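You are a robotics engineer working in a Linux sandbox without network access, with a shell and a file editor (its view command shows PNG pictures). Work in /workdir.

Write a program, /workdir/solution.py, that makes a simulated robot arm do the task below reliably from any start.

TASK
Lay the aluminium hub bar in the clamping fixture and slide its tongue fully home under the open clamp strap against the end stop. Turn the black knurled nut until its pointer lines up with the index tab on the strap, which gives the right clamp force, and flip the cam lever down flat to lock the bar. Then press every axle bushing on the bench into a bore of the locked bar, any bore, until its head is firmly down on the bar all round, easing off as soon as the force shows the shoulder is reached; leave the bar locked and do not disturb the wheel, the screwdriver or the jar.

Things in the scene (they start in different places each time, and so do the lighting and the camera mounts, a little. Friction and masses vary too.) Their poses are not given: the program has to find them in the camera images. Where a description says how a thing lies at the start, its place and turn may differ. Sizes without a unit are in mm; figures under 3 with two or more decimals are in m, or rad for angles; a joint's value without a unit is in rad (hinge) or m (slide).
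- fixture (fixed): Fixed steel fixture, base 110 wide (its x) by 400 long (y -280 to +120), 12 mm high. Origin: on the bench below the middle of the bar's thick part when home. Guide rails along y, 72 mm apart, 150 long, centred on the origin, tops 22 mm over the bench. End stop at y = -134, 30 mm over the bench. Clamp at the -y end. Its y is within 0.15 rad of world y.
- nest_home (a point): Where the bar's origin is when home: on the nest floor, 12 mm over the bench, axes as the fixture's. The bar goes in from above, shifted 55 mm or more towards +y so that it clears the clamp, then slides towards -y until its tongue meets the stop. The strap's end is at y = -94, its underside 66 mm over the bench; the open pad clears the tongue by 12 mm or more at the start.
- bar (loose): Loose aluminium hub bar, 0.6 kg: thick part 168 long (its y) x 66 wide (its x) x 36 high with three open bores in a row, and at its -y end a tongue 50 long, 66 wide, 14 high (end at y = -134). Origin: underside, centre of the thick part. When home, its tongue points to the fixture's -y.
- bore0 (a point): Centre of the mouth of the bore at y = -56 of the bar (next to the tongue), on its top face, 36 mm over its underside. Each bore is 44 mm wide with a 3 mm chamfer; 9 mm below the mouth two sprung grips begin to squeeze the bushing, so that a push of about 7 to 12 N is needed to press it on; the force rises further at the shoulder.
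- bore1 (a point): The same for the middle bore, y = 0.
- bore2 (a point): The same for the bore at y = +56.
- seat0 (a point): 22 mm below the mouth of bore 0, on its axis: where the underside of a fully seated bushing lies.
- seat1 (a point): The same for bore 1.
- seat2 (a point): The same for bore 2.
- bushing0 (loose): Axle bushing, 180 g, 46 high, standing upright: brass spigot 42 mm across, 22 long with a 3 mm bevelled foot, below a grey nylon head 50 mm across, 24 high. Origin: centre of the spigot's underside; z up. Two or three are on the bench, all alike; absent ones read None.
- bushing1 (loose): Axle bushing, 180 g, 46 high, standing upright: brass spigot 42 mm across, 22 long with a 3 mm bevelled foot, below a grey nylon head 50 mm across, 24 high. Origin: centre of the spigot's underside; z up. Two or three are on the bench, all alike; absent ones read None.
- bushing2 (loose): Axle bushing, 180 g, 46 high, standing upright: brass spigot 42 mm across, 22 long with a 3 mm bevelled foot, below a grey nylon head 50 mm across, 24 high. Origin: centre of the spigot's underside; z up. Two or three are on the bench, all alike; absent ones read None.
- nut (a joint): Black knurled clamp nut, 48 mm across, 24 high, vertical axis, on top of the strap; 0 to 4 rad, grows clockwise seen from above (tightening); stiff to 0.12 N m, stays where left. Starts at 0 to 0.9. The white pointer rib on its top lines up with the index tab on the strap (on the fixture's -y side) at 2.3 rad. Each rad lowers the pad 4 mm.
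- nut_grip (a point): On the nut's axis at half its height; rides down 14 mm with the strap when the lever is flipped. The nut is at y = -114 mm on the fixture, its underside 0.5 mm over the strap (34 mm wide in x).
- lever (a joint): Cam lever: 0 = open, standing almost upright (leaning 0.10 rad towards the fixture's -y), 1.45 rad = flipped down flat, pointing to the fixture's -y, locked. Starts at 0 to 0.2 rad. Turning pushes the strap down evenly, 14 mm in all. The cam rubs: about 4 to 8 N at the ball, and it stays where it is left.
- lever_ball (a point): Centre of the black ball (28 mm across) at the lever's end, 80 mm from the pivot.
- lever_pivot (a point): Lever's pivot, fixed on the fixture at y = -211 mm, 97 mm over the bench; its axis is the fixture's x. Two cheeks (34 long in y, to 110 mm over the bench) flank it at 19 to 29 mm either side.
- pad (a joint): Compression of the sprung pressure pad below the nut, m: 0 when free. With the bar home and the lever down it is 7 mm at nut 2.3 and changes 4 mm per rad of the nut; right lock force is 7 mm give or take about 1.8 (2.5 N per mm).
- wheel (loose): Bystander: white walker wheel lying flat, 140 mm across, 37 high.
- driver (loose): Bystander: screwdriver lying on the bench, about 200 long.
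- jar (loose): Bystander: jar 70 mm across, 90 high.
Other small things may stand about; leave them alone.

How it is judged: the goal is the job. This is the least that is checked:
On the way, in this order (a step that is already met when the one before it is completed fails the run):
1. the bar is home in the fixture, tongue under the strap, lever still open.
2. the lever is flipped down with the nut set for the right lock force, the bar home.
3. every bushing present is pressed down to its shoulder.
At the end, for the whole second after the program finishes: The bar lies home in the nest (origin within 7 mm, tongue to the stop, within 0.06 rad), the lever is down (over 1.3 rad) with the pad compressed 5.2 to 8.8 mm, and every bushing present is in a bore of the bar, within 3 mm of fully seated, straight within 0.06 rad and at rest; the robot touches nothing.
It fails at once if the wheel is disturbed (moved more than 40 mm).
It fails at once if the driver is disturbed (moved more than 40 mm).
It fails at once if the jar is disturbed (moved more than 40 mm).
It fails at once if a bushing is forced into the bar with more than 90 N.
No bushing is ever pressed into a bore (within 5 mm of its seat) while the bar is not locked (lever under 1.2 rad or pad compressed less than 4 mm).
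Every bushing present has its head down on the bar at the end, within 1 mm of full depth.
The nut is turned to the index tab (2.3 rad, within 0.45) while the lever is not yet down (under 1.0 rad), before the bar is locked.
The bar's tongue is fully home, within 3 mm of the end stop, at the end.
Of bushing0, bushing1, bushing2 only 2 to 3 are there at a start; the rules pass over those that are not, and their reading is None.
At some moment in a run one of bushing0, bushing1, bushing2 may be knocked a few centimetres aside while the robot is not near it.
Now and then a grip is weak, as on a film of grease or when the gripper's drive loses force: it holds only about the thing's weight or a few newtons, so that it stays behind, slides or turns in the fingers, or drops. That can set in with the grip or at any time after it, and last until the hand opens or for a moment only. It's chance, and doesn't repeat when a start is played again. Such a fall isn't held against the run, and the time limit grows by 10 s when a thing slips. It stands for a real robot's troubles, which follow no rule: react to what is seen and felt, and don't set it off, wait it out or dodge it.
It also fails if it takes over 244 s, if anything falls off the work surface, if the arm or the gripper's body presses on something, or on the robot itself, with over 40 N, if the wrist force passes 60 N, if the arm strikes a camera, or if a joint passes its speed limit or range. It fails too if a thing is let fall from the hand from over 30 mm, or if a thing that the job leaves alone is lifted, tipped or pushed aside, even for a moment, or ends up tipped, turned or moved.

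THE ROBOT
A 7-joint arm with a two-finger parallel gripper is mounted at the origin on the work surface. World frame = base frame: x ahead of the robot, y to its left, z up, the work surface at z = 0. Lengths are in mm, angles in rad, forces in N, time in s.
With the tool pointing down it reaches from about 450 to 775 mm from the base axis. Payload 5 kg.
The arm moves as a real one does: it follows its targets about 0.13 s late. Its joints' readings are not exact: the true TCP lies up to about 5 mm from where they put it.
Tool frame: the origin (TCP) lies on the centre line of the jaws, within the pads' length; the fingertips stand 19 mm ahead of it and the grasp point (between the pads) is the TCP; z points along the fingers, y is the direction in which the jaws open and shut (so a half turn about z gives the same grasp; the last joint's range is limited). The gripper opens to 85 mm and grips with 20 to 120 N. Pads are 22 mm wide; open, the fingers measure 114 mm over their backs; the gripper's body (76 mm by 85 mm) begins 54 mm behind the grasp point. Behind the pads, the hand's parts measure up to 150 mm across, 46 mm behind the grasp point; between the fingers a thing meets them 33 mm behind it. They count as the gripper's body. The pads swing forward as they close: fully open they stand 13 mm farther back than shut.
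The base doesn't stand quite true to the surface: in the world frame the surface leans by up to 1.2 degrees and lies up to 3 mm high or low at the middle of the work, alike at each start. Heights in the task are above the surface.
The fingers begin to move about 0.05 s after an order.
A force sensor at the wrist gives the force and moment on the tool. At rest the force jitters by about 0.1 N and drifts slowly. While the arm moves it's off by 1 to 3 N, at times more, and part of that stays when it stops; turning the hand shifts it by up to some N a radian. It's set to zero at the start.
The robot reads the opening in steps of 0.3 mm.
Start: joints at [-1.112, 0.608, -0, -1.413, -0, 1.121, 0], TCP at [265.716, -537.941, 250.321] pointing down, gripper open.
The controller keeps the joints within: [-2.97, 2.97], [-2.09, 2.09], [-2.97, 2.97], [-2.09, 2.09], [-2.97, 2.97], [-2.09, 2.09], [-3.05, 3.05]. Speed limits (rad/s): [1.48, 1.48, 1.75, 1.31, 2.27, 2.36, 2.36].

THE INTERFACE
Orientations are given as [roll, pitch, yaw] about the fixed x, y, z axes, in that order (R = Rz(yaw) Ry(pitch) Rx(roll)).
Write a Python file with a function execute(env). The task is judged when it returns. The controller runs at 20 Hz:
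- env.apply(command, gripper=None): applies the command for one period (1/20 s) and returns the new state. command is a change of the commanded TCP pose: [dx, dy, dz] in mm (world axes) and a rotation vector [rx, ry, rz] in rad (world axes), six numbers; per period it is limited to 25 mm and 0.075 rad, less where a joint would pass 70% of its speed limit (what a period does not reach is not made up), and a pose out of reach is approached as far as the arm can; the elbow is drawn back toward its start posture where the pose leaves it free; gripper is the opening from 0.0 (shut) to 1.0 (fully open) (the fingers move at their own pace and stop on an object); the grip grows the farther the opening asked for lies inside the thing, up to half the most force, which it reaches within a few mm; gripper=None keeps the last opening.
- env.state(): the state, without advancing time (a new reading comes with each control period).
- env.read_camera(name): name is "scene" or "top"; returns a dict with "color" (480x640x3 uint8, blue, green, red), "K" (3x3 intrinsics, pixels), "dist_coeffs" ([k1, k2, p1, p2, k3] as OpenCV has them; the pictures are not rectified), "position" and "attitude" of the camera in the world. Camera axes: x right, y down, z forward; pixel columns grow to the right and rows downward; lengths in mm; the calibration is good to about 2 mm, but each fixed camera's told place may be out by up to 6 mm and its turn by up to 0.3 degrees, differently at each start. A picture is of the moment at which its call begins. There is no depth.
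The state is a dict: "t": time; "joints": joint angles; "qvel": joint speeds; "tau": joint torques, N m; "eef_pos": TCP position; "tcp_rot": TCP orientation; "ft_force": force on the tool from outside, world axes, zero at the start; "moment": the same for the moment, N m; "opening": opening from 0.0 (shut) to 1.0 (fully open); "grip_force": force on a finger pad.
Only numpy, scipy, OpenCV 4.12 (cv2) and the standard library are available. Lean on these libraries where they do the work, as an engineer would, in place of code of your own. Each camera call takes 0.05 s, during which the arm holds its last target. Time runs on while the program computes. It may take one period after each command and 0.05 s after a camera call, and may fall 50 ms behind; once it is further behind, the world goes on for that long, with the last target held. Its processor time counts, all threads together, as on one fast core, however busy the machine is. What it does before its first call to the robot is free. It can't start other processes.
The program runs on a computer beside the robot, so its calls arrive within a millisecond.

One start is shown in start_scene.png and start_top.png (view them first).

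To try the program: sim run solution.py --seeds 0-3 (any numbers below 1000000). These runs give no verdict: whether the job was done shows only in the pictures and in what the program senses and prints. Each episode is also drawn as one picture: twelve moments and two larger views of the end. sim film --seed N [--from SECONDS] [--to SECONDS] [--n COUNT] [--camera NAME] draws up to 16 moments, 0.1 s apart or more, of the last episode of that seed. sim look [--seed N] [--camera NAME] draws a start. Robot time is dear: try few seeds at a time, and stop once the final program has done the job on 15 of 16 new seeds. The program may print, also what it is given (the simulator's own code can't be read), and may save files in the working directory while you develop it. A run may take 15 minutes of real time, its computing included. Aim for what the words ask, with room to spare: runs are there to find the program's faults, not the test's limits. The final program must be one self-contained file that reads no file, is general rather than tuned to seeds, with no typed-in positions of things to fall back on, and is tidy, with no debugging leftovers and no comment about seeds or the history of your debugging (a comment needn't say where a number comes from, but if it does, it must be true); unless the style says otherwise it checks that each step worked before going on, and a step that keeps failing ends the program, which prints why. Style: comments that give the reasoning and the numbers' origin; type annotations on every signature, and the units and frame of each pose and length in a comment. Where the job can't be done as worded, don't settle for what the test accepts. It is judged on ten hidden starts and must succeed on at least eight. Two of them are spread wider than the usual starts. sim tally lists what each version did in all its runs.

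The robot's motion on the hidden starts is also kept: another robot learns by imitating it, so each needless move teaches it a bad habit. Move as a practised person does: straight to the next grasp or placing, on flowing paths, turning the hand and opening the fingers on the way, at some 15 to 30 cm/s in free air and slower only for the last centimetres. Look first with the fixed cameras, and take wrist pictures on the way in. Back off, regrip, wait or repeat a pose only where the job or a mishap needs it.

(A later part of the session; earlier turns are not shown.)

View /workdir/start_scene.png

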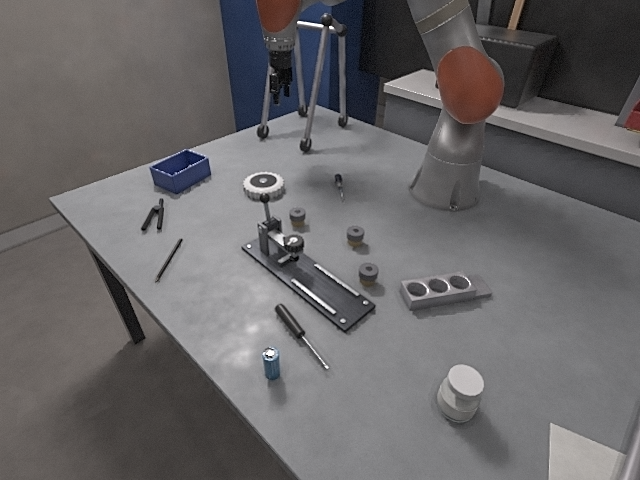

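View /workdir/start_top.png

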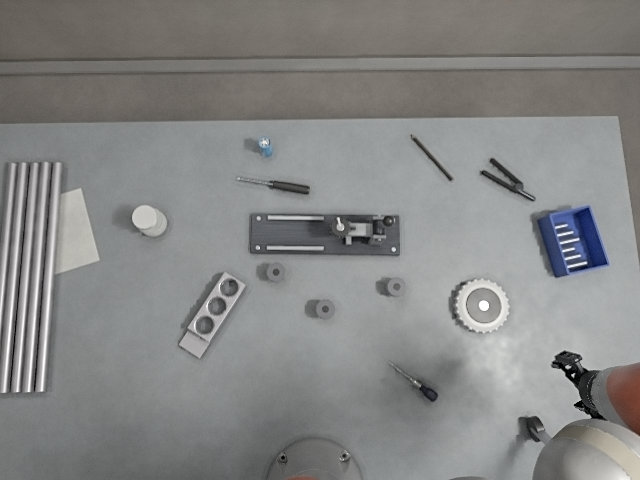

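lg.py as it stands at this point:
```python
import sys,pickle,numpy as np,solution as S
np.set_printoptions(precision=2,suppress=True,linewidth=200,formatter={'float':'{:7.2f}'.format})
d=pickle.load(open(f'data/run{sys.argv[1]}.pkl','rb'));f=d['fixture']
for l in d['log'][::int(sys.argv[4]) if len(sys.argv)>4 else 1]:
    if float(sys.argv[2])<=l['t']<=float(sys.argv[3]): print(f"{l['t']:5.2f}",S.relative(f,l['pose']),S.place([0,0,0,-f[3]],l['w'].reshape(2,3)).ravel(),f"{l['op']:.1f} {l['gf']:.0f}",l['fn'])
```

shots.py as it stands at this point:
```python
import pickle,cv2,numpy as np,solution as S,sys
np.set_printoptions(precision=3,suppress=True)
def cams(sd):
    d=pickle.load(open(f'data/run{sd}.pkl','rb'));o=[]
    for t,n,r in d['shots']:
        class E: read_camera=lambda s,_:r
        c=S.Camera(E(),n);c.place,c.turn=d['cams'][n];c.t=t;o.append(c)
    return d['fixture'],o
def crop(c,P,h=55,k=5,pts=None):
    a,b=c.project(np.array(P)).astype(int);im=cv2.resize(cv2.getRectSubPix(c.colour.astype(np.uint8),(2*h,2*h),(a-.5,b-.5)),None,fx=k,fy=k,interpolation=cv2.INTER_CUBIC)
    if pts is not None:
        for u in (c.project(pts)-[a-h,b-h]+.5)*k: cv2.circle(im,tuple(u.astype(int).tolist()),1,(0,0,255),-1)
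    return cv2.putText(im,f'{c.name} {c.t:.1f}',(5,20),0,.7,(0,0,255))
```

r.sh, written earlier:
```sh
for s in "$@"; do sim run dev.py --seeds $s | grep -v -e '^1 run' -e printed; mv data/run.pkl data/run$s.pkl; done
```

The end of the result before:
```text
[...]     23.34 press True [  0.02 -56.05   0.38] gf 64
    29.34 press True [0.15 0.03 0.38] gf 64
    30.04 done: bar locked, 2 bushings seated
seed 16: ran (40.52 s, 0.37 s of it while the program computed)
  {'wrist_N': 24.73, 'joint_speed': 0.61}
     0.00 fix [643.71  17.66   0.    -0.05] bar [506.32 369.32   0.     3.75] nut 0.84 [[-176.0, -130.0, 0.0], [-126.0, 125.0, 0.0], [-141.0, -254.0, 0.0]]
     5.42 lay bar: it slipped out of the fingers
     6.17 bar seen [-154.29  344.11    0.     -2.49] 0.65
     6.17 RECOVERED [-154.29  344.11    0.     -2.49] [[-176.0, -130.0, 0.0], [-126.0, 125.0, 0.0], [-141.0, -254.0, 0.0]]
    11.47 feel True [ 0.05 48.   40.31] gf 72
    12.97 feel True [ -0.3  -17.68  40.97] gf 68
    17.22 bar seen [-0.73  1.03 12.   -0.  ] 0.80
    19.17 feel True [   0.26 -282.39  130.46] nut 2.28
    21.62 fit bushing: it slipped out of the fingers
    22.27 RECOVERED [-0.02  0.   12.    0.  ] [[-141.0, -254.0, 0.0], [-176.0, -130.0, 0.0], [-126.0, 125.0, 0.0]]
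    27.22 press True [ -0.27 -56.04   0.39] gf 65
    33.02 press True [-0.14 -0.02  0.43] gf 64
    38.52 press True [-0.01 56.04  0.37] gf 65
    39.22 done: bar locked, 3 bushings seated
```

```bash
cd /workdir; python3 lg.py 11 36.0 36.35; cat > faults.py <<'E'
# CFG: drops={carry_no: mm left to goal}, nut, xerr, lean, yerr
o_c=J.carry; n=[0]
def carry(j,thing,discs,goal):
    n[0]+=1; d=CFG.get('drops',{}).get(n[0]); a=j.arm
    if d is None: return o_c(j,thing,discs,goal)
    oa=w.apply; k=[0]; wd=a.opening
    def ap(c,g=None):
        if k[0] or np.linalg.norm((a.pose-goal)[:2])<d:
            k[0]+=1
            if k[0]==1: S.print('DROP at',S.relative(j.fixture,a.pose))
            if k[0]<5: g=(wd+3.5)/85
        return oa(c,g)
    w.apply=ap
    try: return o_c(j,thing,discs,goal)
    finally: w.apply=oa
J.carry=carry
if CFG.get('nut'):
    og=A.grip; m=[0]
    def grip(a,wd,sq):
        og(a,wd,sq)
        if wd==48 and not m[0]: m[0]=1; a.order=51
    A.grip=grip
if CFG.get('xerr'):
    ore=S.reading_error; S.reading_error=lambda p: ore(p)+[CFG['xerr'],0,0]
if CFG.get('lean'): S.ELBOW_RANGE=(0.45,CFG['lean'])
if CFG.get('yerr'):
    orr=J.reach
    def reach(j,goal,op,*a,**k):
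        if 'lean' in k: goal=goal+[0,CFG['yerr'],0,0]
        return orr(j,goal,op,*a,**k)
    J.reach=reach
E
cat > f.sh <<'E'
echo "CFG=dict($2); exec(open('faults.py').read())" > fault.py; sh r.sh $1; : > fault.py
E
sh f.sh 15 "xerr=5,nut=1,yerr=-4,lean=1.7"; sh f.sh 12 "drops={1:70,3:110,4:45}"
```

```text
36.02 [  -0.09   56.02   78.99    3.14] [  -0.89   -1.14    3.27    0.04    0.21    0.01] 47.3 65 f/press
36.08 [  -0.10   56.01   78.07    3.14] [  -1.16   -1.11    3.29    0.02    0.22   -0.00] 47.3 65 f/press
36.12 [  -0.10   56.01   77.17   -3.14] [  -0.60   -1.45    2.79    0.02    0.21   -0.01] 47.3 65 f/press
36.17 [  -0.10   56.01   76.27   -3.14] [  -0.65   -1.22    2.66    0.01    0.20    0.00] 47.3 65 f/press
36.23 [  -0.02   56.05   75.68   -3.14] [  -7.95   -3.61   36.49   -0.67    1.52   -0.04] 47.3 68 f/press
36.27 [   0.21   56.12   75.52    3.14] [ -10.94   -4.66   50.95   -1.02    2.21   -0.06] 47.3 70 press/ease_off
36.33 [   0.22   56.12   75.76    3.14] [  -7.00   -3.21   28.19   -0.60    1.37   -0.02] 47.3 68 fit_bushing/release
seed 15: stopped at 16.77 s: the force at the wrist passed 60 N (16.77 s, 0.31 s of it while the program computed)
  {'wrist_N': 63.01, 'joint_speed': 0.56}
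     0.00 fix [655.11 -22.32   0.    -0.14] bar [369.82 375.9    0.     0.69] nut 0.14 [[-137.0, 183.0, 0.0], [-181.0, -215.0, 0.0]]
     8.46 feel True [ 0.25 47.99 49.46] gf 71
     8.46 bar seen [-1.12 64.07 12.    0.  ] 0.58
    10.46 feel True [ -0.2  -22.05  50.16] gf 68
    15.56 bar seen None 0.52
    15.56 the nut stands at 1.98 rad, off the tab
seed 15 drawn, picture: /workdir/pics/film_45_15.png
seed 12: ran (45.48 s, 0.48 s of it while the program computed)
  {'wrist_N': 28.49, 'joint_speed': 0.56}
     0.00 fix [590.91  81.46   0.    -0.1 ] bar [534.02 403.64   0.     2.86] nut 0.68 [[-140.0, -90.0, 0.0], [-147.0, -216.0, 0.0]]
     7.22 DROP at [-18.74 110.47  76.87   0.65]
     7.57 lay bar: it slipped out of the fingers
     8.27 bar seen None 0.28
    10.27 RECOVERED [-19.23 117.02  14.     0.33] [[-140.0, -90.0, 0.0], [-147.0, -216.0, 0.0]]
    14.98 feel False [-13.4   99.98  42.98] gf 0
    17.93 feel True [ 0.01 48.   48.84] gf 67
    17.93 bar seen None 0.43
    17.93 lay bar: the bar did not come down on the nest's floor
    18.78 bar seen [-0.9  63.97 12.    0.01] 0.73
    18.78 RECOVERED [-0.9  63.97 12.    0.01] [[-140.0, -90.0, 0.0], [-147.0, -216.0, 0.0]]
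    21.43 feel True [ -1.05 -17.25  40.37] gf 67
    25.88 bar seen [-1.5   1.42 12.    0.  ] 0.70
    27.83 feel True [   0.27 -282.6   130.45] nut 2.36
    27.83 MOVED [69.69  8.8 ] r 505.0
    30.93 DROP at [ -58.34 -141.24  140.65    0.81]
    31.28 fit bushing: it slipped out of the fingers
    34.13 RECOVERED [-0.91 -0.   12.    0.  ] [[-154.0, -182.0, 0.0], [-161.0, -75.0, 0.0]]
    38.18 DROP at [-37.   -59.56 113.28   0.  ]
    39.03 press False [  0.13 -56.04  20.84] gf 14
    39.03 fit bushing: the bushing did not go into the bore
    42.23 RECOVERED [-0.91 -0.   12.    0.  ] [[-161.0, -75.0, 0.0]]
    42.23 fit bushing: a bushing is not to be seen
    43.13 RECOVERED [-0.91 -0.   12.    0.  ] [[-161.0, -75.0, 0.0]]
    43.13 fit bushing: a bushing is not to be seen
    44.03 RECOVERED [-0.91 -0.   12.    0.  ] [[-161.0, -75.0, 0.0]]
    44.03 stopped: 'fit bushing' failed 4 times
seed 12 drawn, picture: /workdir/pics/film_46_12.png
```

```bash
cd /workdir; python3 lg.py 15 10.3 16.8 3; python3 lg.py 12 38.2 39.1; python3 - <<'E'
from shots import *
T=[]
f,C=cams(15)
for c in C[2:4]:
    T.append(crop(c,S.place(f,[0,-20,40])))
c=C[2]
for z in (12,16,19,22): print(z,np.array([S.best_pose(c,S.BAR_EDGES,np.array([S.compose(f,[x,y,z,0]) for y in (64,66,68)]))[1] for x in range(-8,9)]).round(2))
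f,C=cams(12)
for c in C:
    if 10<c.t<11 and c.name=='scene' or 17.8<c.t<18 or 42.1<c.t<42.3: T.append(crop(c,S.place(f,[-30,0,30])))
cv2.imwrite('pics/z1.png',np.vstack([np.hstack(T[:3]),np.hstack(T[3:6])]))
E
```

View /workdir/pics/z1.png

```text
10.41 [  -0.21  -21.97   50.13    0.00] [  -1.27    8.32    0.44    1.53    0.08    0.10] 64.4 68 f/feel
10.56 [  -0.14  -21.91   50.21    0.00] [  -0.82    0.77    5.82   -0.01    0.00   -0.00] 70.4 0 lay_bar/release
10.71 [  -0.06  -21.77   50.82   -0.00] [  -0.45    0.79    4.70    0.01    0.00    0.01] 78.0 0 reach/move
10.86 [  -0.19  -21.73   60.72    0.00] [  -0.46    0.80    3.71    0.02    0.00   -0.00] 78.0 0 reach/move
11.01 [   0.07  -24.44   83.88    0.04] [  -0.71    2.77    5.75    0.10   -0.01   -0.02] 78.0 0 reach/move
11.16 [   0.13  -37.06  103.74    0.18] [  -1.35    2.13    6.98    0.03   -0.01   -0.02] 65.9 0 reach/move
11.31 [   0.09  -53.29  119.48    0.37] [  -0.35    0.83    6.93    0.02    0.00    0.00] 65.9 0 reach/move
11.46 [   0.14  -69.82  130.78    0.56] [  -0.61    0.12    6.82    0.02   -0.01   -0.00] 65.9 0 reach/move
11.61 [   0.09  -86.39  135.75    0.76] [  -0.21    1.39    6.60    0.00   -0.02    0.01] 65.9 0 reach/move
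11.76 [   0.16 -102.54  137.01    0.94] [  -0.58   -0.19    8.14   -0.02   -0.03    0.01] 65.9 0 reach/move
11.91 [   0.24 -112.18  127.26    1.05] [  -1.83   -0.47    6.75   -0.02   -0.02    0.00] 65.9 0 reach/move
12.06 [  -0.09 -113.87  112.38    1.08] [  -1.36    0.89    4.59   -0.00   -0.02    0.01] 65.9 0 set_nut/settle
12.21 [  -0.05 -114.01  108.59    1.08] [   0.01   -0.20    0.70    0.03   -0.04   -0.01] 65.9 0 grip/grip
12.36 [  -0.75 -115.83  108.66    1.08] [ -20.08  -24.09   30.63   -5.43    4.47   -0.06] 47.9 15 grip/grip
12.51 [  -1.05 -116.35  109.05    1.08] [ -13.51  -16.13   21.82   -4.10    3.19    0.00] 45.8 58 run/set_nut
12.66 [  -1.16 -115.45  108.96    1.00] [   0.12    0.61    0.17    0.02   -0.01    0.01] 51.1 0 run/set_nut
12.81 [  -1.36 -115.77  109.03    0.82] [   0.09   -3.04    0.01   -0.83   -0.02    0.09] 51.1 1 run/set_nut
12.96 [  -1.50 -116.36  109.01    0.62] [  -1.50   -9.04    0.44   -1.91    0.49    0.18] 51.1 4 run/set_nut
13.11 [  -1.88 -116.83  108.93    0.42] [  -7.55   -9.85    2.35   -2.07    1.52    0.17] 51.1 5 run/set_nut
13.26 [  -2.43 -117.25  108.88    0.22] [ -10.03   -8.60    3.32   -1.81    2.31    0.18] 51.1 6 run/set_nut
13.41 [  -3.06 -117.53  108.86    0.02] [ -12.30   -5.59    2.74   -1.34    2.61    0.18] 51.1 6 run/set_nut
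13.56 [  -3.73 -117.66  108.86   -0.17] [ -12.49   -4.42    0.99   -0.82    2.61    0.16] 51.1 6 run/set_nut
13.71 [  -4.38 -117.68  108.86   -0.37] [ -11.25   -2.66   -0.44   -0.35    2.50    0.15] 51.1 5 run/set_nut
13.86 [  -5.01 -117.62  108.85   -0.57] [ -10.78    0.54    0.26    0.07    2.40    0.14] 51.1 5 run/set_nut
14.01 [  -5.59 -117.49  108.85   -0.77] [ -10.40    2.42   -0.20    0.49    2.30    0.16] 51.1 5 run/set_nut
14.16 [  -6.09 -117.26  108.86   -0.97] [  -8.85    3.69   -0.95    0.81    2.03    0.15] 51.1 4 run/set_nut
14.31 [  -5.90 -117.34  109.07   -1.06] [   0.72   -0.50    0.80    0.02   -0.00    0.00] 56.8 0 set_nut/release
14.46 [  -5.85 -117.46  109.69   -1.08] [   0.41   -0.03   -0.42    0.02    0.02    0.02] 60.0 0 flip_lever/move
14.61 [  -5.94 -117.43  119.01   -1.08] [   0.27   -0.33   -1.54    0.03    0.01    0.02] 60.0 0 flip_lever/move
14.76 [  -5.51 -119.38  140.13   -1.04] [   0.63   -0.70    0.83    0.09    0.01    0.01] 60.0 0 flip_lever/move
14.91 [  -4.68 -128.80  155.68   -0.90] [   0.60   -0.27    0.75    0.03    0.01    0.01] 39.3 0 flip_lever/move
15.06 [  -3.78 -140.85  165.03   -0.71] [   1.58    0.03    0.85    0.00    0.01    0.00] 16.8 0 flip_lever/move
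15.21 [  -2.76 -153.15  173.51   -0.52] [   0.81    0.06   -0.20    0.00    0.01   -0.00] 0.0 0 flip_lever/move
15.36 [  -1.70 -165.46  181.93   -0.32] [   0.70    0.13    0.56    0.00   -0.00    0.00] 0.0 0 flip_lever/move
15.51 [  -0.66 -177.61  190.20   -0.13] [   0.11    0.43    0.67   -0.02   -0.01   -0.00] 0.0 0 flip_lever/move
15.71 [   0.02 -185.23  195.31   -0.01] [   0.83   -0.62    0.77   -0.04    0.00    0.01] 0.0 0 reach/move
15.86 [   0.11 -178.27  189.85    0.02] [  -0.05   -0.04    1.71   -0.08   -0.01   -0.00] 20.7 0 reach/move
16.01 [   0.29 -157.10  173.44    0.06] [  -0.24   -2.59    1.24   -0.03    0.00   -0.00] 43.2 0 reach/move
16.16 [   0.23 -130.28  151.95    0.12] [  -0.29    1.53    0.44    0.11   -0.02   -0.02] 64.7 0 reach/move
16.31 [   0.19 -116.55  129.47    0.15] [   0.09    2.22   -0.81    0.09   -0.01    0.00] 65.9 0 reach/move
16.46 [  -0.12 -114.24  112.48    0.16] [   0.47    0.61   -1.82    0.02   -0.01    0.00] 65.9 0 set_nut/settle
16.61 [  -0.06 -114.05  108.61    0.16] [  -0.17   -0.40    0.19    0.02   -0.01   -0.01] 65.9 0 grip/grip
16.76 [  -3.07 -114.61  108.34    0.16] [ -51.39   -5.64   33.31   -1.29   11.44   -0.19] 47.9 25 grip/grip
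38.23 [ -27.27  -57.54  114.52    0.00] [   0.75    0.61   -1.29    0.08   -0.13   -0.00] 47.9 62 carry/move
38.28 [ -19.01  -56.45  114.93    0.00] [   0.67    0.57    1.65    0.04   -0.13   -0.00] 51.4 0 carry/move
38.33 [ -12.46  -56.01  114.10    0.00] [   1.29    0.28    1.87    0.02   -0.12    0.00] 51.7 0 carry/move
38.38 [  -7.61  -55.89  111.78    0.00] [   0.63    0.38    1.51    0.03   -0.10   -0.01] 51.7 0 carry/move
38.43 [  -4.35  -55.92  108.03    0.00] [   0.24    0.57    1.26    0.01   -0.10    0.01] 51.7 0 carry/move
38.48 [  -2.57  -55.97  103.80   -0.00] [   0.15    0.25    0.31    0.01   -0.07   -0.01] 45.8 0 carry/move
38.53 [  -1.75  -56.01  100.23   -0.00] [   0.03   -0.32   -0.74    0.01   -0.02    0.01] 41.1 0 carry/carry
38.58 [  -1.37  -56.02   97.78   -0.00] [  -0.48    0.33    0.06    0.01   -0.02    0.01] 41.1 0 carry/carry
38.63 [  -1.16  -56.03   96.20   -0.00] [  -0.62    0.17    0.48    0.01   -0.03   -0.00] 41.1 0 carry/carry
38.68 [  -0.99  -56.02   95.11   -0.00] [  -0.23   -0.21    3.60   -0.11   -0.18    0.00] 41.1 1 carry/carry
38.73 [  -0.79  -56.02   94.30   -0.00] [   1.07   -0.23    1.66   -0.11   -0.40    0.00] 41.1 2 f/press
38.78 [  -0.60  -56.03   93.52   -0.00] [   1.49   -0.87    3.97   -0.18   -0.62    0.00] 41.1 3 f/press
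38.83 [  -0.43  -56.04   92.74   -0.00] [   2.04   -1.14    6.56   -0.28   -0.82   -0.01] 41.1 4 f/press
38.88 [  -0.25  -56.06   91.97   -0.00] [   2.97   -1.78    9.46   -0.35   -1.04   -0.01] 41.1 5 f/press
38.93 [  -0.06  -56.06   91.19   -0.00] [   3.97   -1.30    9.68   -0.22   -1.33    0.02] 41.1 5 f/press
38.98 [   0.06  -56.06   90.44   -0.00] [   2.18   -1.28   20.94   -0.36   -0.60    0.05] 41.1 10 f/press
39.03 [   0.13  -56.04   89.86   -0.00] [   0.15   -1.63   29.80   -0.45   -0.20    0.02] 41.1 14 press/ease_off
39.08 [   0.09  -56.06   90.12   -0.00] [   1.33   -1.29   17.02   -0.31   -0.45    0.03] 41.1 10 recover/release
12 [0.25 0.26 0.3  0.39 0.49 0.55 0.58 0.58 0.56 0.51 0.46 0.45 0.43 0.4
 0.39 0.39 0.38]
16 [0.23 0.24 0.25 0.26 0.28 0.35 0.44 0.52 0.56 0.59 0.58 0.54 0.49 0.45
 0.45 0.43 0.41]
19 [0.22 0.21 0.22 0.24 0.24 0.26 0.29 0.35 0.44 0.5  0.56 0.58 0.57 0.55
 0.49 0.45 0.44]
22 [0.21 0.21 0.21 0.2  0.22 0.22 0.22 0.22 0.24 0.3  0.36 0.4  0.48 0.5
 0.49 0.44 0.37]
```

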